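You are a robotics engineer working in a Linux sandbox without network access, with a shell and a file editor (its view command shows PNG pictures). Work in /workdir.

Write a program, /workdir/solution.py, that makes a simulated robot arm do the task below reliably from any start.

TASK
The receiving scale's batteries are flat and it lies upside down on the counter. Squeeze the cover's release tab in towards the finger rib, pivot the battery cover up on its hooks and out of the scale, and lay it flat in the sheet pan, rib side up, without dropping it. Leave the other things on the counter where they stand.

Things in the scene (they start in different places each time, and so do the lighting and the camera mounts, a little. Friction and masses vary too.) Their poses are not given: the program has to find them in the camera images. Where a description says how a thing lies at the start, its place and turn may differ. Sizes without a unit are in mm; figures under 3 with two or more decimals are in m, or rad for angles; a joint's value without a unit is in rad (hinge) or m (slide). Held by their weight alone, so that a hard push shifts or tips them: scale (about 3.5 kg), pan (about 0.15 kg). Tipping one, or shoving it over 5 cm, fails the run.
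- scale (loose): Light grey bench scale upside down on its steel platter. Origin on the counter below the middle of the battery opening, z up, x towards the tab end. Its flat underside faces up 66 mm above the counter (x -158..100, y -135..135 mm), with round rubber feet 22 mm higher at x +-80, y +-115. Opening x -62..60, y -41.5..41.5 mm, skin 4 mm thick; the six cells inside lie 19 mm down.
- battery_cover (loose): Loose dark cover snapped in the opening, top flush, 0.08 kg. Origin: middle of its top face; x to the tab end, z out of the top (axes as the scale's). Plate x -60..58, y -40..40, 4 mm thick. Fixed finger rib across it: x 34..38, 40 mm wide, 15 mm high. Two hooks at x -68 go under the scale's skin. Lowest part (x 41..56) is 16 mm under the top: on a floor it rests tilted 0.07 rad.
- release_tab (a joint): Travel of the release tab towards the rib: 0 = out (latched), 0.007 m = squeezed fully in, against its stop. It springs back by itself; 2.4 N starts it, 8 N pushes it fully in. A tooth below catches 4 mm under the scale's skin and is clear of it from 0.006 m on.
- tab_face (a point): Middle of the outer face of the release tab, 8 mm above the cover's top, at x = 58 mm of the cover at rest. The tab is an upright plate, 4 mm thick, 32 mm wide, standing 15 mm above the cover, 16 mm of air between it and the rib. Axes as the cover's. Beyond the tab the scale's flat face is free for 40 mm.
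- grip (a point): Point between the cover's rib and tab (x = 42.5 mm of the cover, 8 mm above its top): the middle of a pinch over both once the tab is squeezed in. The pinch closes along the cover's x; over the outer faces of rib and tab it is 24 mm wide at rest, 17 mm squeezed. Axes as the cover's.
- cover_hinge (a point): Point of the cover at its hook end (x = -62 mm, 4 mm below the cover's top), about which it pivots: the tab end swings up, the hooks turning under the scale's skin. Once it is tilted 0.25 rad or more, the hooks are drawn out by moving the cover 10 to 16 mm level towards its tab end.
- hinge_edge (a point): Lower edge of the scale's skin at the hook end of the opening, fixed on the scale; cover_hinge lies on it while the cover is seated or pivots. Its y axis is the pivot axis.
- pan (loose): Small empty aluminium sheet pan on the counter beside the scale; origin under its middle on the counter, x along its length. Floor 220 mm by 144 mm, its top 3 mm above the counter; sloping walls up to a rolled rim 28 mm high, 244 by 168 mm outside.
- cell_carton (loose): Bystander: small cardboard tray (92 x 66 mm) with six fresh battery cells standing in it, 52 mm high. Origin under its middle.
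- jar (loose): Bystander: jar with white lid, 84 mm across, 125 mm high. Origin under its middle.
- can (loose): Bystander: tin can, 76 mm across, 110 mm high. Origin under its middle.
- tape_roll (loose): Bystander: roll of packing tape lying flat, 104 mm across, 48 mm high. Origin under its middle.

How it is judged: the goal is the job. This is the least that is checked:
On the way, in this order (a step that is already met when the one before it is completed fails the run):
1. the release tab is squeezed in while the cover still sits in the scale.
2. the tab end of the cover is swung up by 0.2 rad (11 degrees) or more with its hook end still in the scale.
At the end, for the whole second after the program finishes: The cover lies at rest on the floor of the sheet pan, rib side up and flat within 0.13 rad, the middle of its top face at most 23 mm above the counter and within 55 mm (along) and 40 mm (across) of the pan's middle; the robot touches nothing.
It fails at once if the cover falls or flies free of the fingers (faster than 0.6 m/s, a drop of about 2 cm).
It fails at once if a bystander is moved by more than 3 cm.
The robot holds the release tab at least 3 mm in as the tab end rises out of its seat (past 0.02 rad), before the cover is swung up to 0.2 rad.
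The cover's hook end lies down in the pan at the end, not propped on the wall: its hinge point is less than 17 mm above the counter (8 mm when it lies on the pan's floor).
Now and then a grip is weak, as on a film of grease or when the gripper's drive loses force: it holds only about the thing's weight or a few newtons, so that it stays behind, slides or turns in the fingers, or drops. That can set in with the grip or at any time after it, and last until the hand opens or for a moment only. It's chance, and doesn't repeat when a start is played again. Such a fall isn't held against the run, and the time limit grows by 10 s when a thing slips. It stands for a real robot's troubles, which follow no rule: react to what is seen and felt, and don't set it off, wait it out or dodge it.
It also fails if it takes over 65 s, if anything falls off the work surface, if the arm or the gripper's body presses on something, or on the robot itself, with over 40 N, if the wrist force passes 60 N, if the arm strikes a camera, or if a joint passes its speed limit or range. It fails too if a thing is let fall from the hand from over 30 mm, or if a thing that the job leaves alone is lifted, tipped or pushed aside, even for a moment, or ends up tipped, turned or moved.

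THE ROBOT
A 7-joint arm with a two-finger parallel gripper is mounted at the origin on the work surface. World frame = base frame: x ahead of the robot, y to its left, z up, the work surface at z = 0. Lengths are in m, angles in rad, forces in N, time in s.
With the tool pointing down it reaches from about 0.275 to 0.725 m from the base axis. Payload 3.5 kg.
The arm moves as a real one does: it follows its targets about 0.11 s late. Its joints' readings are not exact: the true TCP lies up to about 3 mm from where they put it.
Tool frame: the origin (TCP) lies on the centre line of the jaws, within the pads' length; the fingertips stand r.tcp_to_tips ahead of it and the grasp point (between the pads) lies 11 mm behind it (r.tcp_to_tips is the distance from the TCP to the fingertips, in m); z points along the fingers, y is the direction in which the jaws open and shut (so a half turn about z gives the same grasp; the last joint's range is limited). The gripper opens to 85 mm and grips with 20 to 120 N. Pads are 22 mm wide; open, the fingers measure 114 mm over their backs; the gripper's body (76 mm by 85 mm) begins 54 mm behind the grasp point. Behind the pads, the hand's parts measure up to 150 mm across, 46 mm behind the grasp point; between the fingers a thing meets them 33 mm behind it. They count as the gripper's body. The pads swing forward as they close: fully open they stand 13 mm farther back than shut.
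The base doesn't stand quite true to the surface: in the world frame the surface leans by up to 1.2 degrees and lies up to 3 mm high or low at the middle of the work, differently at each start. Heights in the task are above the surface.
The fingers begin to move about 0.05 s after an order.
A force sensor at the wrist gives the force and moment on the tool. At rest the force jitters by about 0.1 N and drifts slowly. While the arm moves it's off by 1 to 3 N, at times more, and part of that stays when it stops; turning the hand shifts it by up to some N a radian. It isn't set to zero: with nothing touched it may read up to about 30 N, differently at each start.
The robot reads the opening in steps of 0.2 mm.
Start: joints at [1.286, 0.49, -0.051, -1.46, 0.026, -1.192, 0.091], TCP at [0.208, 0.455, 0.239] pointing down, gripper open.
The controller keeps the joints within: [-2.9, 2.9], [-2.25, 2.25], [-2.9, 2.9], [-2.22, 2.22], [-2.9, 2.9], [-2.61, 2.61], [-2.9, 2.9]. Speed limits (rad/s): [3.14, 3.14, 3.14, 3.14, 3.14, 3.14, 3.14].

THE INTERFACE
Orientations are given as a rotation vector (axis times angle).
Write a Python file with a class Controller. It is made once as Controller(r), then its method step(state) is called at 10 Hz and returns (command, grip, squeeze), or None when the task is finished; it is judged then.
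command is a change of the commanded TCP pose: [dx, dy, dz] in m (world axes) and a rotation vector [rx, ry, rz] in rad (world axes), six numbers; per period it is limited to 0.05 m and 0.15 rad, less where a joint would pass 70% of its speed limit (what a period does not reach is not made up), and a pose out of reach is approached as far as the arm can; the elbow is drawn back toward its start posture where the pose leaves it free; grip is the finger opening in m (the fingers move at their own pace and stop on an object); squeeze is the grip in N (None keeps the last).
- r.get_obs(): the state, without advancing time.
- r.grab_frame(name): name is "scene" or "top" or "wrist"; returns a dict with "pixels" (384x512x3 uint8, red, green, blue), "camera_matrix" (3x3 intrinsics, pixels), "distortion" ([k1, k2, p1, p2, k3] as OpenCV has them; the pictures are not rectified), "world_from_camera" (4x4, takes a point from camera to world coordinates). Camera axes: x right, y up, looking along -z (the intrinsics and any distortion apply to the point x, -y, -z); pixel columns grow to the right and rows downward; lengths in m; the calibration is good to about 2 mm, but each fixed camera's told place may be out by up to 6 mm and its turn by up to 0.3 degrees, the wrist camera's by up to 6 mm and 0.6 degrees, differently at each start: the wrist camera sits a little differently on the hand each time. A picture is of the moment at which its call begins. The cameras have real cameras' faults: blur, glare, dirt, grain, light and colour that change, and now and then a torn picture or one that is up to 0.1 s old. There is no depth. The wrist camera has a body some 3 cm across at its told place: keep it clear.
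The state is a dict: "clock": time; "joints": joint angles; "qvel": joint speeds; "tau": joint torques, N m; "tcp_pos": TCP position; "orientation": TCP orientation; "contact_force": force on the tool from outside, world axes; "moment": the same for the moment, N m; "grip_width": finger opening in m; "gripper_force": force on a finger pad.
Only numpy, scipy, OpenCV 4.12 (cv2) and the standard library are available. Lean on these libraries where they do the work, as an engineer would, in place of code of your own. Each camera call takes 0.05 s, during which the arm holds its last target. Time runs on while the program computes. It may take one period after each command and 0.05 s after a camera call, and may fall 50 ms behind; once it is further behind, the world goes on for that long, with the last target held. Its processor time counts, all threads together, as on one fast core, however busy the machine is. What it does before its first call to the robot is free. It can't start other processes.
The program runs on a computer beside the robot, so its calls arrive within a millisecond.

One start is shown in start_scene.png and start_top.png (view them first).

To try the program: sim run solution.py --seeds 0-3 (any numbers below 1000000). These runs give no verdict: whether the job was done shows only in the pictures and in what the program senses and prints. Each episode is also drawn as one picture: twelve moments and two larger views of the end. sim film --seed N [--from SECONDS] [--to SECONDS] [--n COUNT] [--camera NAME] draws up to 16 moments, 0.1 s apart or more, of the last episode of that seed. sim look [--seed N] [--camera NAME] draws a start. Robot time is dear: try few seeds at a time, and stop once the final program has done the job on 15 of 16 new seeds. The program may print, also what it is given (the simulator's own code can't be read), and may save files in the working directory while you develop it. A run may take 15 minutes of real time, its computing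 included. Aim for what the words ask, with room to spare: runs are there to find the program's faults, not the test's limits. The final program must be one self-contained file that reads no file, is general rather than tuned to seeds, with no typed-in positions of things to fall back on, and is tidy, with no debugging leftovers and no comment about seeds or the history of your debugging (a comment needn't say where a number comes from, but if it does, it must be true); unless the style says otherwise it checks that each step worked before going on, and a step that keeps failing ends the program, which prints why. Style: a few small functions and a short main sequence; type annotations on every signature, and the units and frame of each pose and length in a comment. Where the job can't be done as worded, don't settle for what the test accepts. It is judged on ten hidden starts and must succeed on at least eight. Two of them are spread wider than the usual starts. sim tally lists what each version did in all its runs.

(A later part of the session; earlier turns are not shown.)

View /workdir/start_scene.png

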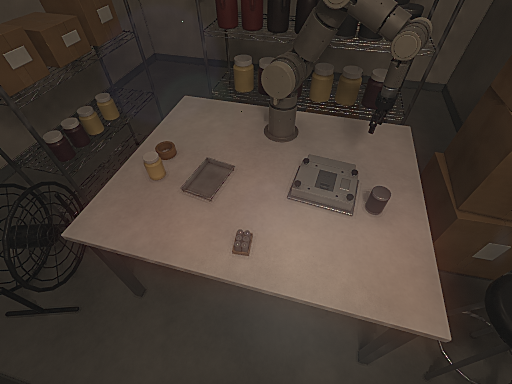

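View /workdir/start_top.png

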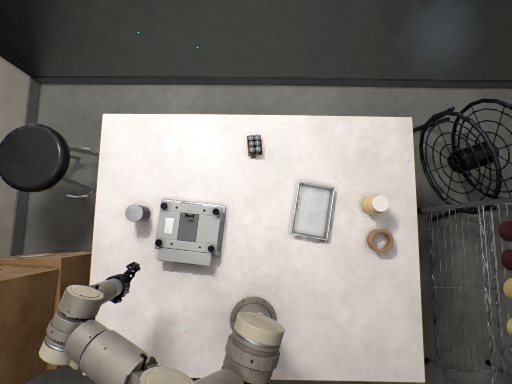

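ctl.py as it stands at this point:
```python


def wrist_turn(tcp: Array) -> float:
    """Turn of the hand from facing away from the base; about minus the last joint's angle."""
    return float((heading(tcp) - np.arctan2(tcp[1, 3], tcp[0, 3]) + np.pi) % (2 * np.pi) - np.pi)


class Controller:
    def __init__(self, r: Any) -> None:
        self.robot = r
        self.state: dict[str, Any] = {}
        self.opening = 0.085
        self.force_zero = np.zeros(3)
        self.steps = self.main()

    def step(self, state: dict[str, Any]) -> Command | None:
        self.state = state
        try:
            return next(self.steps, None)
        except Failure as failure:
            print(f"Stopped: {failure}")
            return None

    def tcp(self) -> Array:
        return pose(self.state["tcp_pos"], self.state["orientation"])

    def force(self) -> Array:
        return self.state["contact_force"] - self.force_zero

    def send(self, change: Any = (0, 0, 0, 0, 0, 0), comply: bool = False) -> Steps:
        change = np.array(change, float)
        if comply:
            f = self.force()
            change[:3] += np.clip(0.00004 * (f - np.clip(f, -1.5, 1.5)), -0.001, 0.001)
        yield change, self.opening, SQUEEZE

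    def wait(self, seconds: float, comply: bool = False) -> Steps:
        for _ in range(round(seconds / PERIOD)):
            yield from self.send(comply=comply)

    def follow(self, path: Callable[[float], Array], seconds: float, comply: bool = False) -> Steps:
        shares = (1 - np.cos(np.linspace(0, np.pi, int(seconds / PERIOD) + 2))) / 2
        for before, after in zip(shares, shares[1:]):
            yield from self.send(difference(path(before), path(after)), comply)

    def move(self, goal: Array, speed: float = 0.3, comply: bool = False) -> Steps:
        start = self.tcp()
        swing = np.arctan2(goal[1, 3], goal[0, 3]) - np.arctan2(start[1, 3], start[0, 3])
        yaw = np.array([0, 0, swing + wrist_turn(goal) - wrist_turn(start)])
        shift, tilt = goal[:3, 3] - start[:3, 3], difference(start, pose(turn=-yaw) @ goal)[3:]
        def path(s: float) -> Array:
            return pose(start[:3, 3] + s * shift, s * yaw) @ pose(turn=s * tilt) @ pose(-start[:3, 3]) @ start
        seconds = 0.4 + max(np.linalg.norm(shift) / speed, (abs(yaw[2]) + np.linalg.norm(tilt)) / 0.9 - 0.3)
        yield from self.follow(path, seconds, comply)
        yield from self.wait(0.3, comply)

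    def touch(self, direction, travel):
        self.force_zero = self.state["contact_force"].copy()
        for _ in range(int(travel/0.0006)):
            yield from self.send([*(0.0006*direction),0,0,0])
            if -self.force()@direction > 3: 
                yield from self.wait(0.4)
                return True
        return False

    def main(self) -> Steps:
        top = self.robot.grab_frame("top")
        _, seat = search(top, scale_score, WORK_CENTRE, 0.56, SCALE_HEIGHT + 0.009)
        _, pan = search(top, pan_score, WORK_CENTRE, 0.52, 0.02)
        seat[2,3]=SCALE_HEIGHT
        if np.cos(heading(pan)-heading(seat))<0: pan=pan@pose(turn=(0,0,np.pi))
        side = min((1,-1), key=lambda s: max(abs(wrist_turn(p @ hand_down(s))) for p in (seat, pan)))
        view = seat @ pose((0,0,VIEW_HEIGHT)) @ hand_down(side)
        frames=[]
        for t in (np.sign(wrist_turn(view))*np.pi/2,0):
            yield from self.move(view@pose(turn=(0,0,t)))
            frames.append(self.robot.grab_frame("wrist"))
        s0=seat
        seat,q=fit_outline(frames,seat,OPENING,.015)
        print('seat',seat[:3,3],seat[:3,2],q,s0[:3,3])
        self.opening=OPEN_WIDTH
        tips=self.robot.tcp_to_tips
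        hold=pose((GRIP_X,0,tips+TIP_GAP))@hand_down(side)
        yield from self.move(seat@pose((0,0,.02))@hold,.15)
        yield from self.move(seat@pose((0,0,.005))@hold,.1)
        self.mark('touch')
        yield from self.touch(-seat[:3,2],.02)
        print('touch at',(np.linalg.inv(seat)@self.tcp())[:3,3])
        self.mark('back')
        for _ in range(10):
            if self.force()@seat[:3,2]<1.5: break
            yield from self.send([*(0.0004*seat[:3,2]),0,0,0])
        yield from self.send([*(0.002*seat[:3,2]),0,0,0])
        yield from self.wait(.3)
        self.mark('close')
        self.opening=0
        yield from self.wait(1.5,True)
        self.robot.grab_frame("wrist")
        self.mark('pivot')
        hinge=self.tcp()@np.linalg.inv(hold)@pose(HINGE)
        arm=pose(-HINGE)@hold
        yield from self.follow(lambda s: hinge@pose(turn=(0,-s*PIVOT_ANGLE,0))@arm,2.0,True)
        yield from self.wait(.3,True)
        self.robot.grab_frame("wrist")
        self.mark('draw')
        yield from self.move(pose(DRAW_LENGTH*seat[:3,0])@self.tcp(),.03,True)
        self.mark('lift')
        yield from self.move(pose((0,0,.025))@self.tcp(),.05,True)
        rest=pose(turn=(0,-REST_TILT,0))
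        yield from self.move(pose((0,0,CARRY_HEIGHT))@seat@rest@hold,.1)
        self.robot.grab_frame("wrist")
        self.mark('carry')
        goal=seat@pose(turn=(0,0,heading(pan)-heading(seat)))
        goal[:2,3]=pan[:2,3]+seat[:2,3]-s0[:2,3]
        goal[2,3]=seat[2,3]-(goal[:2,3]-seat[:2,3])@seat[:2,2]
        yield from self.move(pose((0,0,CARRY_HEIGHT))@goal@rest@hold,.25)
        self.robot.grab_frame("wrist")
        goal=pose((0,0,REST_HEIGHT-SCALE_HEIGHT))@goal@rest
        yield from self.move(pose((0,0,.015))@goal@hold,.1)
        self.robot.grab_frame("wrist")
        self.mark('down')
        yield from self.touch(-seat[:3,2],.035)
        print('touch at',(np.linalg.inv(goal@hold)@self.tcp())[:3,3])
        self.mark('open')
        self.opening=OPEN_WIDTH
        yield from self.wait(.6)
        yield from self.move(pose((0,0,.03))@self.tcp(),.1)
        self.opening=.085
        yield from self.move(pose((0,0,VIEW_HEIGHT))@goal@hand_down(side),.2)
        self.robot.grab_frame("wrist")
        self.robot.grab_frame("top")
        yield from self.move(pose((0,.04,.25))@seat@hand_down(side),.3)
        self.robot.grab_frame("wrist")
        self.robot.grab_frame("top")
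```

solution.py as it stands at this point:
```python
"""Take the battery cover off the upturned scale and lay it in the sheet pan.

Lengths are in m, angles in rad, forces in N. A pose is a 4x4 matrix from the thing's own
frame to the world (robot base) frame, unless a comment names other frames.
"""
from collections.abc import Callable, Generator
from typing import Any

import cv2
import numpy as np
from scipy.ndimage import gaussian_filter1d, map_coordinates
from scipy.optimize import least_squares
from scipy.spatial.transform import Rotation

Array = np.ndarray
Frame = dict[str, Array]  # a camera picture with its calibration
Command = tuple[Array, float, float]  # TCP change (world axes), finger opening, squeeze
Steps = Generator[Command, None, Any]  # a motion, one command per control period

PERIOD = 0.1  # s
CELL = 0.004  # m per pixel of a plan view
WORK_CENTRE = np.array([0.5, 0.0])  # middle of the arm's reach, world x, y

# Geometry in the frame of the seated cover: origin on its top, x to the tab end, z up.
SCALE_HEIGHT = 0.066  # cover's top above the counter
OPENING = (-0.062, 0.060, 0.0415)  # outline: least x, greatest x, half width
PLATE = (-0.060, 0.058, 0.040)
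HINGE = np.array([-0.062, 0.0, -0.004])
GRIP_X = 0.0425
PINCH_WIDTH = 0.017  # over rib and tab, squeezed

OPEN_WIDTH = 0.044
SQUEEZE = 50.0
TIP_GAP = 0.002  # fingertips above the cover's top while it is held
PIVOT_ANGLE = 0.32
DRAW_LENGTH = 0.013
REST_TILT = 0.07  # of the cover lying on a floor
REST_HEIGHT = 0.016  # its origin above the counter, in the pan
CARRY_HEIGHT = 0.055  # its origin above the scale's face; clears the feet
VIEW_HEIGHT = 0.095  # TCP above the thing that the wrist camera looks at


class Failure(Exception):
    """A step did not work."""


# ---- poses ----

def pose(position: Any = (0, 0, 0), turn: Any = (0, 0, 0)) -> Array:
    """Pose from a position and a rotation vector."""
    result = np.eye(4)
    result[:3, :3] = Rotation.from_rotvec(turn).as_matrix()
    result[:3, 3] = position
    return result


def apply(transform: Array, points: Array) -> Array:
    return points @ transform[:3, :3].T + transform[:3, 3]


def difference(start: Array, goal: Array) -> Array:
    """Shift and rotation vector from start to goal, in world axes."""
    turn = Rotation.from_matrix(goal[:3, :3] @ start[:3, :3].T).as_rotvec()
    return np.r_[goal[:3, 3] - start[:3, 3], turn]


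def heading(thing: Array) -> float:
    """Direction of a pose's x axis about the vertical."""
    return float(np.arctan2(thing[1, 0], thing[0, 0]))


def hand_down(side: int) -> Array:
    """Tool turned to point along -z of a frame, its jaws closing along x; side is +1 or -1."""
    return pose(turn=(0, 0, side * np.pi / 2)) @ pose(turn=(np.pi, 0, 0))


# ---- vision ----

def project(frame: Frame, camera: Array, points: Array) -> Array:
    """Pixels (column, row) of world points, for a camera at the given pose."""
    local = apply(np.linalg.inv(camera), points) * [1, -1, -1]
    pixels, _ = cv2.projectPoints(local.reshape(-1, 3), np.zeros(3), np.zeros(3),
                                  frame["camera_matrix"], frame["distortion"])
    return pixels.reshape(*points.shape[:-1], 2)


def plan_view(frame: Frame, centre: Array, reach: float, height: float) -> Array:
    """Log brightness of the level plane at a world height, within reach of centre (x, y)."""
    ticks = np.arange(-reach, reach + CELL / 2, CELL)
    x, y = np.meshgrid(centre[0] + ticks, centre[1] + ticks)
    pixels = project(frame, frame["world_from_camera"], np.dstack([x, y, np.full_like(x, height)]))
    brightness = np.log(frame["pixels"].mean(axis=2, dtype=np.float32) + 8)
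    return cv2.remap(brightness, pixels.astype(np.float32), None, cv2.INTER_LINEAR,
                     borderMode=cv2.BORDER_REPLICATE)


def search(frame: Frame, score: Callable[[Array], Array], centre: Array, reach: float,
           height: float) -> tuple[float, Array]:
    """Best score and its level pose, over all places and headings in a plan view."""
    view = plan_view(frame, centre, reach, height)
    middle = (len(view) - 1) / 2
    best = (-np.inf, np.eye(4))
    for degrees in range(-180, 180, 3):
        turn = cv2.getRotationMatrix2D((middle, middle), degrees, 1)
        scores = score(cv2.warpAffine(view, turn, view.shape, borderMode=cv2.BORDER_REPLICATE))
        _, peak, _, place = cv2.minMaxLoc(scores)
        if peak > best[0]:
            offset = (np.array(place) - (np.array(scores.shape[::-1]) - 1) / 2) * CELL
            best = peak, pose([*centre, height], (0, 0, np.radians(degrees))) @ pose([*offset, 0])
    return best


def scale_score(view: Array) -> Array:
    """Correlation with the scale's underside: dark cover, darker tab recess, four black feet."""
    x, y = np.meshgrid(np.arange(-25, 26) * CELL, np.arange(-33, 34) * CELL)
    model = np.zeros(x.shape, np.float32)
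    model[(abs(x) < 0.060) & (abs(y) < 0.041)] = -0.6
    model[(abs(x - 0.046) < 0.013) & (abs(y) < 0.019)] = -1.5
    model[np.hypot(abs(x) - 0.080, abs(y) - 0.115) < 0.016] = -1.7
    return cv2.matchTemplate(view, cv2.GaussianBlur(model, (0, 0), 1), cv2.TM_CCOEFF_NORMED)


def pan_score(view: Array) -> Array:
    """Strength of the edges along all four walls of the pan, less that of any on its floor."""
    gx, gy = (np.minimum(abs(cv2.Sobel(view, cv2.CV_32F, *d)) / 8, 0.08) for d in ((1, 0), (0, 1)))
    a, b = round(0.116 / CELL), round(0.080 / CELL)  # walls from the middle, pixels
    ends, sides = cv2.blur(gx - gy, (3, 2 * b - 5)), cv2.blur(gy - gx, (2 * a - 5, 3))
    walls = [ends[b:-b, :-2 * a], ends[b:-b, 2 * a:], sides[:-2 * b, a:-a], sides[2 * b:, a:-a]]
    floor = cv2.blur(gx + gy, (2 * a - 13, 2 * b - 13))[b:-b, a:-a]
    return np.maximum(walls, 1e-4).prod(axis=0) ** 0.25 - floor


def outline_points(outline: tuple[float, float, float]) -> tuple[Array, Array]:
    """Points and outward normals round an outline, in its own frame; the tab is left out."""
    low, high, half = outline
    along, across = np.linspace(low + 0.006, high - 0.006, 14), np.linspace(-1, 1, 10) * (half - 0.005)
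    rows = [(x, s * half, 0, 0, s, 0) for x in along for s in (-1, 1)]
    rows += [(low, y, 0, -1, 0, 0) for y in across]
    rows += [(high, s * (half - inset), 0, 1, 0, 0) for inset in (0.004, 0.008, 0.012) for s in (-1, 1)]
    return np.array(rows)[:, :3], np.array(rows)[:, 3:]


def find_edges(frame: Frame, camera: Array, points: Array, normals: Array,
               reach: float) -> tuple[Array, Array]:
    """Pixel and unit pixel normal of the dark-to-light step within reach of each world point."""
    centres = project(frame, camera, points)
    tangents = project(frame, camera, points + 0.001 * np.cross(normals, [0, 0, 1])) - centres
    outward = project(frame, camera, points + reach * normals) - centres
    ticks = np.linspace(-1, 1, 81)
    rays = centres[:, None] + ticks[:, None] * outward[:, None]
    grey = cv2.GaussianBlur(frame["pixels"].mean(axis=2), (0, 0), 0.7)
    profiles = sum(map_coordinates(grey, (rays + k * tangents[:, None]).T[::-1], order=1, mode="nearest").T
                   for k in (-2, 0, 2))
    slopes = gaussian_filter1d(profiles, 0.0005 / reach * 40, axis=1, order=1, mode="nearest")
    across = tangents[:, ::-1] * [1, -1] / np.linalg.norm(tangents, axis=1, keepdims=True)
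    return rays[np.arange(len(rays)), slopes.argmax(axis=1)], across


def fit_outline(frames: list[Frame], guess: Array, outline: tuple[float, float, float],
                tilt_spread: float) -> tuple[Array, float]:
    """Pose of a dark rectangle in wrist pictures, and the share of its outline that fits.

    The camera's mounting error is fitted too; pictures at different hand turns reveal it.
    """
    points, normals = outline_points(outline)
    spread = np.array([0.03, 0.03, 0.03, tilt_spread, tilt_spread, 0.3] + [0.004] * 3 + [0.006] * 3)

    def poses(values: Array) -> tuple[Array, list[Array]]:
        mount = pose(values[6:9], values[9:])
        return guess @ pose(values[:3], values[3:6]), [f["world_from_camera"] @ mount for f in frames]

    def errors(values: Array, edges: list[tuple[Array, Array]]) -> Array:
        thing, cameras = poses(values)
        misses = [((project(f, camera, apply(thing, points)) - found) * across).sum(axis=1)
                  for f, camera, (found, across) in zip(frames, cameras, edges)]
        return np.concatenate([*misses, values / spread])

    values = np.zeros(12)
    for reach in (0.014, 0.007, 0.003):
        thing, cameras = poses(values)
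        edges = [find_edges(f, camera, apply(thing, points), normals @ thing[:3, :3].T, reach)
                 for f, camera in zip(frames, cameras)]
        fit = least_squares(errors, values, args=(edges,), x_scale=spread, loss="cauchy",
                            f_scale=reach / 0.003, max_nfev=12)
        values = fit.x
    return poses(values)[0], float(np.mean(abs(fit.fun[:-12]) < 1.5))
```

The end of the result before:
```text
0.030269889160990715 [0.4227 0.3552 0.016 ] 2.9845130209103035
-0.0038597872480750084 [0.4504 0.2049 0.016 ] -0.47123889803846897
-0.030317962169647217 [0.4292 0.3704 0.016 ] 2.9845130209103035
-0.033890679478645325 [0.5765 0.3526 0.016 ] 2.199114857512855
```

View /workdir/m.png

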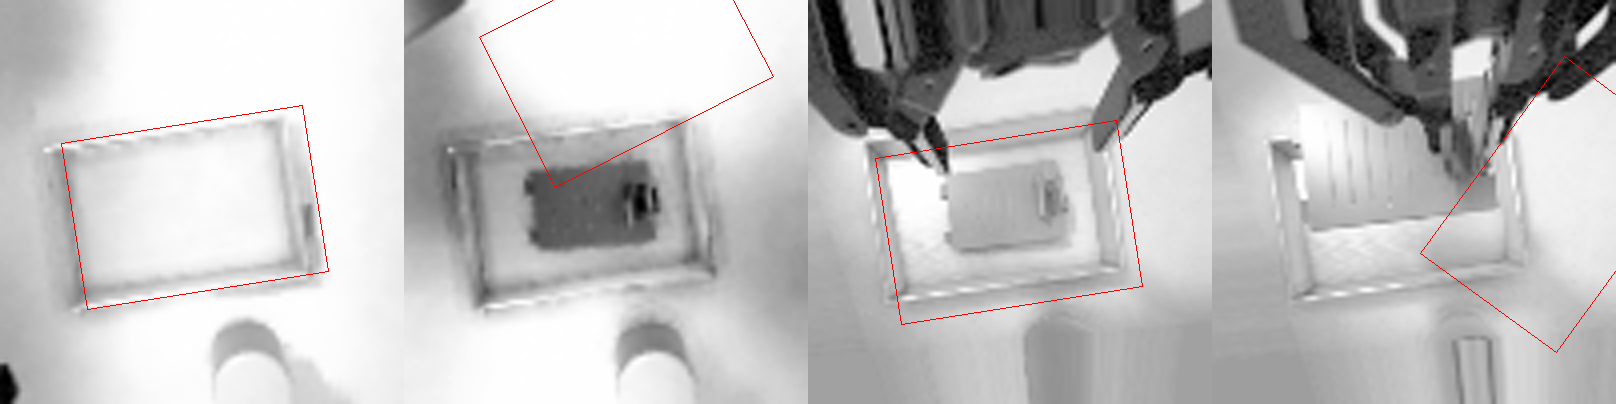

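```bash
cd /workdir; cat > t5.py <<'E'
from base import *
import pickle,glob,time
np.set_printoptions(precision=3,suppress=True)
def pan_score(view):
    gx, gy = (np.minimum(abs(cv2.Sobel(view, cv2.CV_32F, *d)) / 8, 0.08) for d in ((1, 0), (0, 1)))
    a, b = round(0.116 / CELL), round(0.076 / CELL)
    ends, sides = (cv2.GaussianBlur(cv2.blur(g,k),(0,0),2) for g,k in ((gx - gy, (1, 2 * b - 5)), (gy - gx, (2 * a - 5, 1))))
    walls = [ends[b:-b, :-2 * a], ends[b:-b, 2 * a:], sides[:-2 * b, a:-a], sides[2 * b:, a:-a]]
    floor = cv2.blur(gx + gy, (2 * a - 15, 2 * b - 15))[b:-b, a:-a]
    return np.maximum(walls, 1e-4).prod(axis=0) ** 0.25 - floor/2
st,F=pickle.load(open(sorted(glob.glob('d/p0_*'))[0],'rb'))
out=[];S=[]
for p in sorted(glob.glob('tops/*')):
    f=dict(F['top']); f['pixels']=cv2.imread(p)[...,::-1].copy()
    s,g=search(f,pan_score,WORK_CENTRE,.56,.02); S.append(s)
    X,Y=np.meshgrid(np.arange(-.16,.16,.00125),np.arange(-.12,.12,.00125))
    v=cv2.remap(cv2.imread(p),project(f,f['world_from_camera'],apply(g,np.dstack([X,Y,X*0+.008]))).astype(np.float32),None,cv2.INTER_CUBIC)
    cv2.rectangle(v,(128-98,96-67),(128+98,96+67),(0,0,255)); out.append(v)
print(np.array(S))
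cv2.imwrite('m.png',np.vstack([np.hstack(out[i:i+6]) for i in range(0,42,6)]))
log,fr=pickle.load(open(glob.glob('d/r_213813*')[0],'rb'))
g=search(fr[0][2],scale_score,WORK_CENTRE,.56,.075)[1];g[2,3]=.066
T,q=fit_outline([fr[1][2],fr[2][2]],g,OPENING,.015)
X,Y=np.meshgrid(np.arange(-.08,.08,.0002),np.arange(-.05,.05,.0002)); o=[]
for f in (fr[1][2],fr[2][2]):
    T1,q=fit_outline([f],T,OPENING,.005)
    o.append(cv2.remap(f['pixels'][...,::-1].copy(),project(f,f['world_from_camera'],apply(T1,np.dstack([X,Y,X*0]))).astype(np.float32),None,cv2.INTER_CUBIC))
cv2.imwrite('m2.png',np.vstack(o))
E
python3 t5.py
```

View /workdir/m.png

View /workdir/m2.png

```text
[0.039 0.033 0.041 0.039 0.045 0.032 0.045 0.042 0.034 0.031 0.029 0.035
 0.039 0.042 0.049 0.044 0.046 0.053 0.048 0.042 0.037 0.044 0.039 0.036
 0.042 0.031 0.038 0.044 0.048 0.042 0.036 0.041 0.053 0.043 0.046 0.048
 0.04  0.05  0.035 0.05  0.039 0.049]
```

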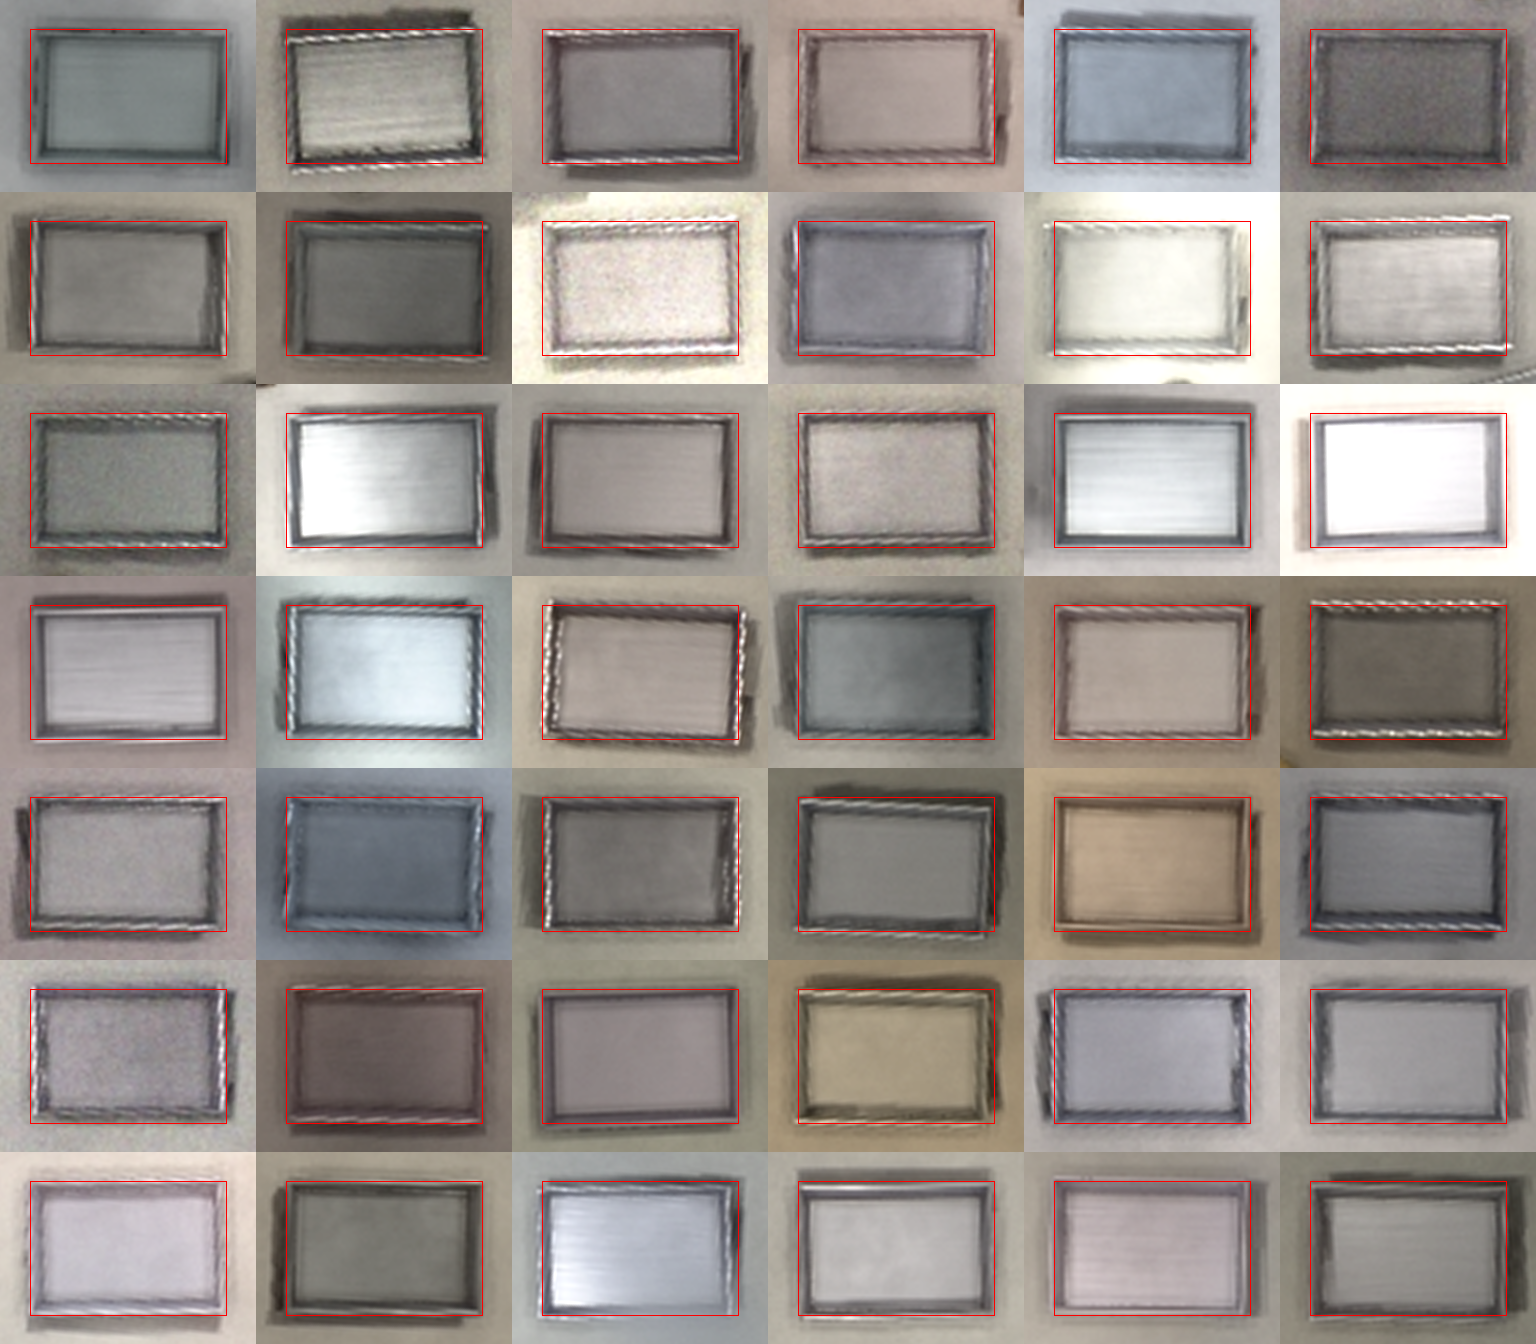

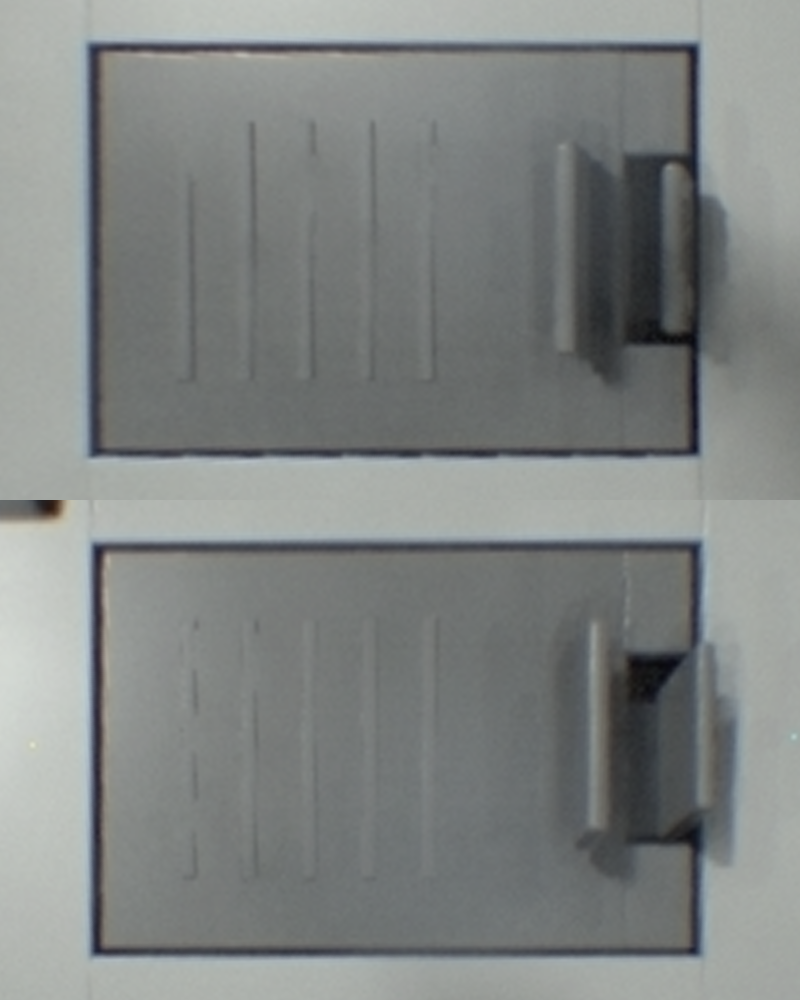

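```bash
cd /workdir; cat > solution.py <<'E'
"""Take the battery cover off the upturned scale and lay it in the sheet pan.

Lengths are in m, angles in rad, forces in N, times in s. A pose is a 4x4 matrix from the
thing's own frame to the world (robot base) frame, unless a comment names other frames.
The "seat" is the pose that the cover has while it is snapped into the scale.
"""
from collections.abc import Callable, Generator
from typing import Any

import cv2
import numpy as np
from scipy.ndimage import gaussian_filter1d, map_coordinates
from scipy.optimize import least_squares
from scipy.spatial.transform import Rotation

Array = np.ndarray
Frame = dict[str, Array]  # a camera picture with its calibration
Outline = tuple[float, float, float]  # least x, greatest x and half width of a rectangle
Command = tuple[Array, float, float]  # TCP change (world axes), finger opening, squeeze
Steps = Generator[Command, None, Any]  # a motion, one command per control period

# Cover frame: origin in the middle of its top, x to the tab end, z out of the top.
PLATE = (-0.060, 0.058, 0.040)
OPENING = (-0.062, 0.060, 0.0415)  # in the scale, round the seated cover
HINGE = np.array([-0.062, 0.0, -0.004])
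HOOK_X = -0.068
GRIP_X = 0.0425
SEAT_HEIGHT = 0.066  # cover's origin above the counter, in the scale
REST_HEIGHT, REST_TILT = 0.016, 0.07  # the same in the pan, and its tilt there
PAN_FLOOR = np.array([0.110, 0.072])  # half length and half width

PERIOD = 0.1
WORK_CENTRE, WORK_REACH = np.array([0.5, 0.0]), 0.56  # square searched from above, world x, y
COARSE, FINE = 0.004, 0.002  # m per pixel of plan views from the top and the wrist camera
VIEW_HEIGHT = 0.095  # TCP above the cover for the close pictures
CARRY_HEIGHT = 0.055  # cover's origin above the seat; clears the scale's feet
PIVOT_ANGLE, DRAW_LENGTH = 0.32, 0.013
FULL_OPENING, APPROACH_OPENING = 0.085, 0.050
PINCH_RANGE = (0.012, 0.018)  # finger opening on rib and tab with the tab right in
SQUEEZE = 50.0
TIP_GAP = 0.0015  # fingertips above the cover's top in the pinch
PAD_SWING = 0.0032  # advance of the fingertips as they close from the approach opening
ATTEMPTS = 4


class Failure(Exception):
    """The job cannot go on."""


class Mishap(Exception):
    """A step did not work, but the cover may be taken again."""


# ---- Poses ----

def pose(position: Any = (0, 0, 0), turn: Any = (0, 0, 0)) -> Array:
    """Pose from a position and a rotation vector."""
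    result = np.eye(4)
    result[:3, :3] = Rotation.from_rotvec(turn).as_matrix()
    result[:3, 3] = position
    return result


def apply(transform: Array, points: Array) -> Array:
    """Points taken through a pose."""
    return points @ transform[:3, :3].T + transform[:3, 3]


def difference(start: Array, goal: Array) -> Array:
    """Shift and rotation vector from one pose to another, in world axes."""
    turn = Rotation.from_matrix(goal[:3, :3] @ start[:3, :3].T).as_rotvec()
    return np.r_[goal[:3, 3] - start[:3, 3], turn]


def heading(thing: Array) -> float:
    """Direction of a pose's x axis about the vertical."""
    return float(np.arctan2(thing[1, 0], thing[0, 0]))


def bearing(thing: Array) -> float:
    """Direction of a pose's origin from the robot's base."""
    return float(np.arctan2(thing[1, 3], thing[0, 3]))


def wrist_turn(tcp: Array) -> float:
    """Turn of the hand from facing away from the base; about minus the last joint's angle."""
    return (heading(tcp) - bearing(tcp) + np.pi) % (2 * np.pi) - np.pi


def hand_down(yaw: float) -> Array:
    """Tool pointing along -z of a frame, with its x axis (the camera's side) at the given yaw."""
    return pose(turn=(0, 0, yaw)) @ pose(turn=(np.pi, 0, 0))


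def resting_pose(cover: Array, pan: Array) -> Array:
    """Pose of the cover lying along the middle of the pan, turned as little as may be."""
    end_for_end = np.pi * (cover[:3, 0] @ pan[:3, 0] < 0)
    return pan @ pose((0, 0, REST_HEIGHT), (0, 0, end_for_end)) @ pose(turn=(0, -REST_TILT, 0))


def pinch_turn(cover: Array, pan: Array) -> Array:
    """Tool's turn in the cover frame: of the two pinches, the one that twists the wrist least."""
    ends = cover, resting_pose(cover, pan)
    return min((hand_down(np.pi / 2), hand_down(-np.pi / 2)),
               key=lambda hand: max(abs(wrist_turn(end @ hand)) for end in ends))


def hooks_in_opening(cover: Array, seat: Array) -> bool:
    """Whether the cover's hook end is still down in the scale, facing the hinge edge."""
    local = np.linalg.inv(seat) @ cover
    x, y, z = apply(local, HINGE) - HINGE
    return bool(abs(x) < 0.02 and abs(y) < 0.01 and z < 0.008 and abs(heading(local)) < 0.3)


def lies_in_pan(cover: Array, pan: Array) -> bool:
    """Whether the whole cover lies on the pan's floor, near its middle."""
    local = np.linalg.inv(pan) @ cover
    corners = np.array([(x, y, 0) for x in (HOOK_X, PLATE[1]) for y in (-PLATE[2], PLATE[2])])
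    return bool(np.all(abs(apply(local, corners)[:, :2]) < PAN_FLOOR - 0.004)
                and np.all(abs(local[:3, 3] - [0, 0, REST_HEIGHT]) < [0.045, 0.030, 0.020]))


# ---- Vision ----

def project(frame: Frame, camera: Array, points: Array) -> Array:
    """Pixels (column, row) of world points, for a camera at the given pose."""
    local = apply(np.linalg.inv(camera), points) * [1, -1, -1]
    pixels, _ = cv2.projectPoints(local.reshape(-1, 3), np.zeros(3), np.zeros(3),
                                  frame["camera_matrix"], frame["distortion"])
    return pixels.reshape(*points.shape[:-1], 2)


def plan_view(frame: Frame, centre: Array, reach: float, cell: float) -> Array:
    """Log brightness of the level square round a world point, at cell m per pixel."""
    ticks = np.arange(-reach, reach + cell / 2, cell)
    points = centre + np.dstack(np.meshgrid(ticks, ticks, [0]))
    pixels = project(frame, frame["world_from_camera"], points).astype(np.float32)
    brightness = np.log(frame["pixels"].mean(axis=2, dtype=np.float32) + 8)
    return cv2.remap(cv2.GaussianBlur(brightness, (0, 0), 0.5), pixels, None, cv2.INTER_LINEAR,
                     borderMode=cv2.BORDER_REPLICATE)


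def search(frame: Frame, score: Callable[[Array], Array], centre: Array, reach: float,
           cell: float) -> tuple[float, Array]:
    """Best score and its level pose, over all places and headings in a plan view."""
    view = plan_view(frame, centre, reach, cell)
    middle = (len(view) - 1) / 2
    best = (-np.inf, np.eye(4))
    for degrees in range(-180, 180, 3):
        turn = cv2.getRotationMatrix2D((middle, middle), degrees, 1)
        scores = score(cv2.warpAffine(view, turn, view.shape, borderMode=cv2.BORDER_REPLICATE))
        _, peak, _, place = cv2.minMaxLoc(scores)
        if peak > best[0]:
            offset = (np.array(place) - (np.array(scores.shape[::-1]) - 1) / 2) * cell
            best = peak, pose(centre, (0, 0, np.radians(degrees))) @ pose([*offset, 0])
    return best


def gradients(view: Array) -> tuple[Array, Array]:
    """Change of a plan view per pixel along its x and y."""
    return cv2.Sobel(view, cv2.CV_32F, 1, 0) / 8, cv2.Sobel(view, cv2.CV_32F, 0, 1) / 8


def scale_score(view: Array) -> Array:
    """Correlation with the scale's underside: dark cover, darker notch, four black feet."""
    x, y = np.meshgrid(np.arange(-25, 26) * COARSE, np.arange(-33, 34) * COARSE)  # seat frame
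    model = np.zeros(x.shape, np.float32)
    model[(abs(x) < 0.060) & (abs(y) < 0.041)] = -0.6
    model[(abs(x - 0.046) < 0.013) & (abs(y) < 0.019)] = -1.5
    model[np.hypot(abs(x) - 0.080, abs(y) - 0.115) < 0.016] = -1.7
    return cv2.matchTemplate(view, cv2.GaussianBlur(model, (0, 0), 1), cv2.TM_CCOEFF_NORMED)


def pan_score(view: Array) -> Array:
    """Strength of the edges along all four walls of the pan, less that of any on its floor."""
    gx, gy = np.minimum(np.abs(gradients(view)), 0.08)
    a, b = np.round((PAN_FLOOR + 0.005) / COARSE).astype(int)  # walls from the middle, pixels
    ends = cv2.GaussianBlur(cv2.blur(gx - gy, (1, 2 * b - 5)), (0, 0), 2)
    sides = cv2.GaussianBlur(cv2.blur(gy - gx, (2 * a - 5, 1)), (0, 0), 2)
    walls = [ends[b:-b, :-2 * a], ends[b:-b, 2 * a:], sides[:-2 * b, a:-a], sides[2 * b:, a:-a]]
    floor = cv2.blur(gx + gy, (2 * a - 15, 2 * b - 15))[b:-b, a:-a]
    return np.maximum(walls, 1e-4).prod(axis=0) ** 0.25 - floor / 2


def cover_score(view: Array) -> Array:
    """Evidence for a cover lying rib side up: its outline, rib and tab, and a plain plate."""
    gx, gy = gradients(view)
    energy = gx ** 2 + gy ** 2 + 0.02 ** 2
    across, along = gx ** 2 / energy, gy ** 2 / energy  # edges across and along the cover
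    a, b = 32, 22  # border without a score, pixels

    def patch(image: Array, x: float, y: float, length: float, width: float) -> Array:
        """Mean over a box centred at x, y of the cover frame, for each place of the cover."""
        mean = cv2.blur(image, (round(length / FINE) | 1, round(width / FINE) | 1))
        column, row = a + round(x / FINE), b + round(y / FINE)
        return mean[row:, column:][:len(view) - 2 * b, :len(view) - 2 * a]

    lines = across - along
    parts = [patch(lines, PLATE[0], 0, 0.006, 0.074), patch(lines, PLATE[1], 0, 0.006, 0.074),
             patch(-lines, 0, PLATE[2], 0.110, 0.006), patch(-lines, 0, -PLATE[2], 0.110, 0.006),
             patch(lines, 0.042, 0, 0.020, 0.030)]
    return np.maximum(parts, 0.02).prod(axis=0) ** 0.2 - patch(along, -0.014, 0, 0.080, 0.062)


def outline_points(outline: Outline) -> tuple[Array, Array]:
    """Points and outward normals round an outline, in its own frame, leaving out the tab."""
    low, high, half = outline
    rows = [(x, s * half, 0, 0, s, 0) for x in np.linspace(low + 0.006, high - 0.006, 14) for s in (-1, 1)]
    rows += [(low, y, 0, -1, 0, 0) for y in np.linspace(0.005 - half, half - 0.005, 10)]
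    rows += [(high, s * (half - inset), 0, 1, 0, 0) for inset in (0.004, 0.008, 0.012) for s in (-1, 1)]
    return np.array(rows)[:, :3], np.array(rows)[:, 3:]


def find_edges(frame: Frame, camera: Array, points: Array, normals: Array,
               reach: float) -> tuple[Array, Array]:
    """Pixel and unit normal of the steepest dark-to-light step within reach of each world point."""
    centres = project(frame, camera, points)
    tangents = project(frame, camera, points + 0.001 * np.cross(normals, [0, 0, 1])) - centres
    outward = project(frame, camera, points + reach * normals) - centres
    rays = centres[:, None] + np.linspace(-1, 1, 81)[:, None] * outward[:, None]
    grey = cv2.GaussianBlur(frame["pixels"].mean(axis=2), (0, 0), 0.7)
    profiles = sum(map_coordinates(grey, (rays + k * tangents[:, None]).T[::-1], order=1, mode="nearest").T
                   for k in (-2, 0, 2))
    slopes = gaussian_filter1d(profiles, 40 * 0.0005 / reach, axis=1, order=1, mode="nearest")
    across = tangents[:, ::-1] * [1, -1] / np.linalg.norm(tangents, axis=1, keepdims=True)
    return rays[np.arange(len(rays)), slopes.argmax(axis=1)], across


def fit_outline(frames: list[Frame], guess: Array, outline: Outline, tilt_spread: float,
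                mount_spread: float) -> tuple[Array, Array, float]:
    """Fit a dark rectangle to wrist pictures, together with the camera's mounting error.

    Returns its pose, the true camera's pose in the told camera's frame, and the share of the
    outline that fits. The spreads are the expected errors of the guess's tilt and of the mount.
    """
    points, normals = outline_points(outline)
    spread = np.array([0.03] * 3 + [tilt_spread] * 2 + [0.3] + [mount_spread] * 3 + [1.5 * mount_spread] * 3)

    def poses(values: Array) -> tuple[Array, Array]:
        return guess @ pose(values[:3], values[3:6]), pose(values[6:9], values[9:])

    def errors(values: Array, edges: list[tuple[Array, Array]]) -> Array:
        thing, mount = poses(values)
        misses = [(project(f, f["world_from_camera"] @ mount, apply(thing, points)) - found) * across
                  for f, (found, across) in zip(frames, edges)]
        return np.r_[np.concatenate(misses).sum(axis=1), values / spread]

    values = np.zeros(12)
    for reach in (0.014, 0.007, 0.003):
        thing, mount = poses(values)
        edges = [find_edges(f, f["world_from_camera"] @ mount, apply(thing, points),
                            normals @ thing[:3, :3].T, reach) for f in frames]
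        fit = least_squares(errors, values, args=(edges,), x_scale=spread, loss="cauchy",
                            f_scale=reach / 0.003, max_nfev=12)
        values = fit.x
    return *poses(values), float(np.mean(abs(fit.fun[:-12]) < 1.5))


# ---- Robot ----

class Controller:
    """Runs the job as a generator that yields one command per control period."""

    def __init__(self, r: Any) -> None:
        self.robot = r
        self.state: dict[str, Any] = {}
        self.opening = FULL_OPENING
        self.holding = False
        self.force_zero = np.zeros(3)  # wrist force with nothing touched, world axes
        self.mount = np.eye(4)  # true wrist camera in the frame of the told one
        self.hold = np.eye(4)  # TCP in the cover frame during the pinch
        self.steps = self.main()

    def step(self, state: dict[str, Any]) -> Command | None:
        self.state = state
        try:
            return next(self.steps, None)
        except Failure as failure:
            print(f"Stopped: {failure}.")
            return None

    def tcp(self) -> Array:
        return pose(self.state["tcp_pos"], self.state["orientation"])

    def force(self) -> Array:
        return self.state["contact_force"] - self.force_zero

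    def picture(self) -> Frame:
        """A wrist picture, its camera pose corrected for the mounting error."""
        frame = self.robot.grab_frame("wrist")
        return {**frame, "world_from_camera": frame["world_from_camera"] @ self.mount}

    def send(self, change: Array, comply: bool = False) -> Steps:
        """One period's TCP change; with comply the hand also gives way to contact forces."""
        if self.holding and self.state["grip_width"] < PINCH_RANGE[0]:
            raise Mishap("the cover slipped from the pinch")
        if comply:
            force = self.force()
            if np.linalg.norm(force) > 25:
                raise Mishap("the cover is stuck")
            change = change + np.r_[3e-5 * (force - np.clip(force, -2.5, 2.5)), 0, 0, 0]
        yield change, self.opening, SQUEEZE

    def wait(self, seconds: float, comply: bool = False) -> Steps:
        for _ in range(round(seconds / PERIOD)):
            yield from self.send(np.zeros(6), comply)

    def follow(self, path: Callable[[float], Array], seconds: float, comply: bool = False) -> Steps:
        """Take the TCP smoothly along the poses path(0) .. path(1), and let it settle."""
        shares = (1 - np.cos(np.linspace(0, np.pi, int(seconds / PERIOD) + 2))) / 2
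        for before, after in zip(shares, shares[1:]):
            yield from self.send(difference(path(before), path(after)), comply)
        yield from self.wait(0.3, comply)

    def move(self, goal: Array, speed: float = 0.3, comply: bool = False) -> Steps:
        """Straight move at a mean speed in m/s; the hand turns the way that its last joint can."""
        start = self.tcp()
        yaw = np.array([0, 0, bearing(goal) - bearing(start) + wrist_turn(goal) - wrist_turn(start)])
        shift, tilt = goal[:3, 3] - start[:3, 3], difference(start, pose(turn=-yaw) @ goal)[3:]

        def path(share: float) -> Array:
            turned = pose(turn=share * tilt) @ pose(-start[:3, 3]) @ start
            return pose(start[:3, 3] + share * shift, share * yaw) @ turned

        seconds = max(0.4 + np.linalg.norm(shift) / speed, 0.1 + np.linalg.norm(yaw + tilt) / 0.9)
        yield from self.follow(path, seconds, comply)

    def touch(self, direction: Array, travel: float, force: float) -> Steps:
        """Creep along a unit world direction until something pushes back with the given force."""
        stride = 0.0008
        self.force_zero = self.state["contact_force"].copy()
        for _ in range(int(travel / stride)):
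            yield from self.send(np.r_[stride * direction, 0, 0, 0])
            if -self.force() @ direction > force:
                return
        raise Mishap("nothing was felt where a surface should be")

    def locate(self) -> tuple[Array, Array]:
        """Rough poses of the seat and the pan from the top camera."""
        for _ in range(ATTEMPTS):
            frame = self.robot.grab_frame("top")
            scale_match, seat = search(frame, scale_score, np.r_[WORK_CENTRE, SEAT_HEIGHT + 0.009],
                                       WORK_REACH, COARSE)
            pan_match, pan = search(frame, pan_score, np.r_[WORK_CENTRE, 0.02], WORK_REACH, COARSE)
            if scale_match > 0.55 and pan_match > 0.015:
                seat[2, 3], pan[2, 3] = SEAT_HEIGHT, 0.0
                return seat, pan
        raise Failure("the top camera does not show both the scale and the pan")

    def close_pictures(self, cover: Array, pan: Array) -> Steps:
        """Return two wrist pictures a quarter turn apart, ending turned for the pinch."""
        view = pose(cover[:3, 3] + [0, 0, VIEW_HEIGHT], (0, 0, heading(cover))) @ pinch_turn(cover, pan)
        frames = []
        for turn in (np.copysign(np.pi / 2, wrist_turn(view)), 0):
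            yield from self.move(view @ pose(turn=(0, 0, turn)))
            frames.append(self.picture())
        return frames

    def survey(self) -> Steps:
        """Return the poses of the seat and the pan, and learn the wrist camera's mount."""
        rough, pan = self.locate()
        for _ in range(2):
            frames = yield from self.close_pictures(rough, pan)
            seat, mount, share = fit_outline(frames, rough, OPENING, 0.015, 0.004)
            print("seat", seat[:3, 3], seat[:3, 2], share, rough[:3, 3], pan[:3,3])
            if share > 0.75:
                self.mount = mount
                # The pan stands on the same leaning counter and shares the top camera's error.
                offset = pan[:3, 3] - rough[:3, 3]
                return seat, pose(seat[:3, 3] - rough[:3, 3]) @ rough @ pose(turn=difference(np.eye(4), np.linalg.inv(rough) @ seat)[3:] * [1, 1, 0]) @ np.linalg.inv(rough) @ pan
        raise Failure("the wrist camera does not show the battery opening")

    def pinch(self, cover: Array, pan: Array) -> Steps:
        """Straddle rib and tab, feel for the cover's top, and squeeze the tab in."""
        up = cover[:3, 2]
        self.hold = pose((GRIP_X, 0, self.robot.tcp_to_tips + TIP_GAP)) @ pinch_turn(cover, pan)
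        self.opening = APPROACH_OPENING
        yield from self.move(pose(0.025 * up) @ cover @ self.hold, 0.15)
        yield from self.move(pose(0.008 * up) @ cover @ self.hold, 0.1)
        yield from self.touch(-up, 0.025, 3.0)
        yield from self.wait(0.2)
        print("touch", (np.linalg.inv(cover) @ self.tcp())[:3, 3])
        yield from self.move(pose((PAD_SWING + TIP_GAP + 0.001) * up) @ self.tcp())
        self.opening = 0.0
        yield from self.wait(0.9, comply=True)
        if not PINCH_RANGE[0] < self.state["grip_width"] < PINCH_RANGE[1]:
            raise Mishap("the pinch did not squeeze the tab in")
        self.holding = True

    def unhook(self, cover: Array, seat: Array) -> Steps:
        """Swing the tab end up about the hinge, then draw the hooks out level."""
        local = np.linalg.inv(seat) @ cover
        swing = PIVOT_ANGLE - np.arcsin(local[2, 0])
        drawn = np.clip(apply(local, HINGE)[0] - HINGE[0], 0, DRAW_LENGTH)
        from_hinge = pose(-HINGE) @ self.hold  # TCP in the hinge's frame
        hinge = self.tcp() @ np.linalg.inv(from_hinge)
        yield from self.follow(lambda share: hinge @ pose(turn=(0, -share * swing, 0)) @ from_hinge,
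                               1.8, comply=True)
        yield from self.move(pose((DRAW_LENGTH - drawn) * seat[:3, 0]) @ self.tcp(), 0.03, comply=True)

    def carry(self, seat: Array, pan: Array) -> Steps:
        """Lift the cover clear, take it over the pan and set it down on the floor."""
        yield from self.move(pose((0, 0, 0.025)) @ self.tcp(), 0.05, comply=True)
        cover = self.tcp() @ np.linalg.inv(self.hold)
        rest = resting_pose(cover, pan)
        height = seat[2, 3] + CARRY_HEIGHT  # world z of the cover's origin
        for over in (cover, rest):
            raised = pose([*over[:2, 3], height], (0, 0, heading(over))) @ pose(turn=(0, -REST_TILT, 0))
            yield from self.move(raised @ self.hold, 0.25)
        yield from self.move(pose((0, 0, 0.018)) @ rest @ self.hold, 0.12)
        yield from self.touch(-pan[:3, 2], 0.04, 5.0)
        print("down", (np.linalg.inv(rest @ self.hold) @ self.tcp())[:3, 3])

    def let_go(self) -> Steps:
        """Open the fingers and draw them back along their length."""
        self.holding = False
        self.opening = APPROACH_OPENING
        yield from self.wait(0.5)
        yield from self.move(self.tcp() @ pose((0, 0, -0.03)), 0.1)
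        self.opening = FULL_OPENING

    def find_cover(self, near: Array, seat: Array) -> Steps:
        """Return the pose of the cover, which lies near a world point."""
        view = pose([*near[:2], seat[2, 3] + 0.12]) @ hand_down(heading(self.tcp())) @ pose((-0.03, 0, 0))
        yield from self.move(view)
        frame = self.picture()
        heights = seat[2, 3] + np.array([-0.052, -0.03, 0.0, 0.02])
        found = [search(frame, cover_score, np.r_[near[:2], z], 0.17, FINE) for z in heights]
        match, guess = max(found, key=lambda result: result[0])
        cover, _, share = fit_outline([frame], guess, PLATE, 0.1, 1e-4)
        print("found", self.state["clock"], [round(f[0], 2) for f in found], guess[:3, 3], cover[:3, 3], cover[:3, 2], heading(cover), share)
        return cover

    def main(self) -> Steps:
        seat, pan = yield from self.survey()
        cover = seat
        for _ in range(ATTEMPTS):
            try:
                yield from self.pinch(cover, pan)
                if hooks_in_opening(cover, seat):
                    yield from self.unhook(cover, seat)
                yield from self.carry(seat, pan)
            except Mishap as mishap:
                print(f"At {self.state['clock']:.1f} s {mishap}.")
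            near = (self.tcp() @ np.linalg.inv(self.hold))[:3, 3]
            yield from self.let_go()
            cover = yield from self.find_cover(near, seat)
            print("in pan", (np.linalg.inv(pan) @ cover)[:3, 3])
            if lies_in_pan(cover, pan):
                print("The cover lies in the pan.")
                return
            frames = yield from self.close_pictures(cover, pan)
            cover, _, share = fit_outline(frames, cover, PLATE, 0.15, 1e-4)
            print("refit", cover[:3, 3], cover[:3, 2], heading(cover), share)
        raise Failure(f"the cover is not in the pan after {ATTEMPTS} attempts")
E
cat solution.py harness.py > dev.py; sim run dev.py --seeds 12-17
```

```text
seed 12: ran (39.61 s, 1.06 s of it while the program computed)
  peaks (forces smoothed over 0.04 s; joint_speed as a share of its limit): {'wrist_N': 13.18, 'joint_speed': 0.38}
  printed:
    log 214086.15
    seat [0.5666 0.0869 0.0683] [-0.0026  0.0099  0.9999] 1.0 [0.5686 0.0894 0.066 ] [ 0.3993 -0.1501  0.    ]
    touch [0.0415 0.0012 0.0034]
    down [0.     0.0004 0.0027]
    found 25.3 [0.47, 0.52, 0.4, 0.31] [ 0.393  -0.1463  0.0383] [ 0.3875 -0.1441  0.0442] [-0.4081  0.0821  0.9092] -0.07344515026483142 0.7272727272727273
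    in pan [-0.0111  0.007   0.0401]
    refit [ 0.3887 -0.147   0.0421] [-0.2514  0.0922  0.9635] -0.12666070364955095 0.6704545454545454
    At 35.2 s nothing was felt where a surface should be.
    found 37.95 [0.57, 0.59, 0.44, 0.38] [ 0.3933 -0.1545  0.0383] [ 0.3906 -0.1526  0.0391] [-0.1892  0.021   0.9817] -0.1582305120400548 0.8863636363636364
    in pan [-0.0068 -0.0008  0.0349]
    The cover lies in the pan.
seed 13: stopped at 65.00 s: out of time (65.0 s, 1.32 s of it while the program computed)
  peaks (forces smoothed over 0.04 s; joint_speed as a share of its limit): {'wrist_N': 13.31, 'joint_speed': 0.44}
  printed:
    log 214086.11
    seat [0.4883 0.156  0.0728] [-0.0593  0.1056  0.9926] 0.8863636363636364 [0.5017 0.161  0.066 ] [ 0.5279 -0.2922  0.    ]
    touch [ 0.0428  0.0005 -0.0011]
    At 25.4 s nothing was felt where a surface should be.
    found 27.975 [0.53, 0.58, 0.38, 0.42] [ 0.5188 -0.3113  0.0428] [ 0.5161 -0.3118  0.0373] [-0.4364  0.156   0.8861] -0.12519451479276755 0.7727272727272727
    in pan [-0.0001 -0.0084 -0.0204]
    refit [ 0.5234 -0.319   0.0414] [-0.3774 -0.1089  0.9196] -0.3608976172540211 0.5113636363636364
    At 37.9 s nothing was felt where a surface should be.
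    found 40.7417 [0.52, 0.6, 0.31, 0.38] [ 0.5111 -0.3038  0.0428] [ 0.5094 -0.3092  0.0481] [-0.2721 -0.1768  0.9459] -0.2694858847434727 0.7954545454545454
    in pan [-0.0063 -0.0082 -0.009 ]
    refit [ 0.5123 -0.3103  0.0482] [-0.0829 -0.0447  0.9956] -0.18110614147727375 0.5909090909090909
    At 50.8 s nothing was felt where a surface should be.
    found 53.5833 [0.54, 0.57, 0.35, 0.41] [ 0.5099 -0.3028  0.0428] [ 0.506  -0.3088  0.0491] [-0.1973 -0.1702  0.9655] -0.2393348562646401 0.8181818181818182
    in pan [-0.0097 -0.0087 -0.0078]
    refit [ 0.515  -0.3109  0.0449] [-0.0438  0.0252  0.9987] -0.17908447206002534 0.6590909090909091
    At 63.6 s nothing was felt where a surface should be.
seed 14: ran (26.62 s, 0.72 s of it while the program computed)
  peaks (forces smoothed over 0.04 s; joint_speed as a share of its limit): {'wrist_N': 23.62, 'joint_speed': 0.43}
  printed:
    log 214086.09
    seat [0.4966 0.2906 0.062 ] [-0.0018  0.0048  1.    ] 1.0 [0.4953 0.2957 0.066 ] [ 0.6315 -0.1792  0.    ]
    touch [ 0.0424 -0.0002  0.0061]
    down [ 0.0013 -0.0004 -0.0035]
    found 24.9833 [0.62, 0.71, 0.38, 0.46] [ 0.6293 -0.1882  0.032 ] [ 0.6297 -0.1883  0.0224] [ 0.12   -0.1573  0.9802] 0.14585068746422247 0.75
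    in pan [-0.0035 -0.0035  0.0239]
    The cover lies in the pan.
seed 15: ran (27.49 s, 0.69 s of it while the program computed)
  peaks (forces smoothed over 0.04 s; joint_speed as a share of its limit): {'wrist_N': 11.8, 'joint_speed': 0.39}
  printed:
    log 214086.26
    seat [ 0.4803 -0.2293  0.0615] [ 0.0083 -0.0114  0.9999] 1.0 [ 0.4791 -0.2281  0.066 ] [0.4728 0.1235 0.    ]
    touch [0.0421 0.0007 0.0033]
    down [ 0.0007 -0.0001 -0.0007]
    found 25.875 [0.54, 0.62, 0.33, 0.34] [0.4679 0.1283 0.0315] [0.4655 0.13   0.0356] [-0.2509  0.1279  0.9595] -0.05045205774403096 0.8409090909090909
    in pan [-0.0089  0.0064  0.0359]
    The cover lies in the pan.
seed 16: ran (26.69 s, 0.69 s of it while the program computed)
  peaks (forces smoothed over 0.04 s; joint_speed as a share of its limit): {'wrist_N': 15.69, 'joint_speed': 0.36}
  printed:
    log 214109.69
    seat [0.4485 0.2959 0.0679] [0.0064 0.0099 0.9999] 1.0 [0.4478 0.2933 0.066 ] [ 0.6216 -0.124   0.    ]
    touch [0.042  0.0005 0.0038]
    down [-0.0009  0.0004  0.0005]
    found 25.0417 [0.23, 0.27, 0.22, 0.23] [ 0.6179 -0.1171  0.0379] [ 0.613  -0.1156  0.04  ] [-0.3374  0.0531  0.9399] 0.14469921513378886 0.7045454545454546
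    in pan [-0.0084  0.0069  0.0351]
    The cover lies in the pan.
seed 17: ran (28.49 s, 0.69 s of it while the program computed)
  peaks (forces smoothed over 0.04 s; joint_speed as a share of its limit): {'wrist_N': 10.28, 'joint_speed': 0.44}
  printed:
    log 214109.91
    seat [ 0.5946 -0.2159  0.0662] [ 0.0015 -0.0126  0.9999] 1.0 [ 0.5918 -0.213   0.066 ] [0.4387 0.2531 0.    ]
    touch [0.0426 0.0009 0.0028]
    down [ 0.0012 -0.0006  0.0013]
    found 26.85 [0.48, 0.62, 0.31, 0.36] [0.4388 0.2519 0.0362] [0.4342 0.251  0.0338] [-0.2459  0.0333  0.9687] 0.06434954908114317 0.8409090909090909
    in pan [ 0.0072 -0.0008  0.0274]
    The cover lies in the pan.
seed 12 drawn, picture: /workdir/pics/film_11_12.png
seed 13 drawn, picture: /workdir/pics/film_11_13.png
seed 14 drawn, picture: /workdir/pics/film_11_14.png
seed 15 drawn, picture: /workdir/pics/film_11_15.png
seed 16 drawn, picture: /workdir/pics/film_11_16.png
seed 17 drawn, picture: /workdir/pics/film_11_17.png
6 run
```

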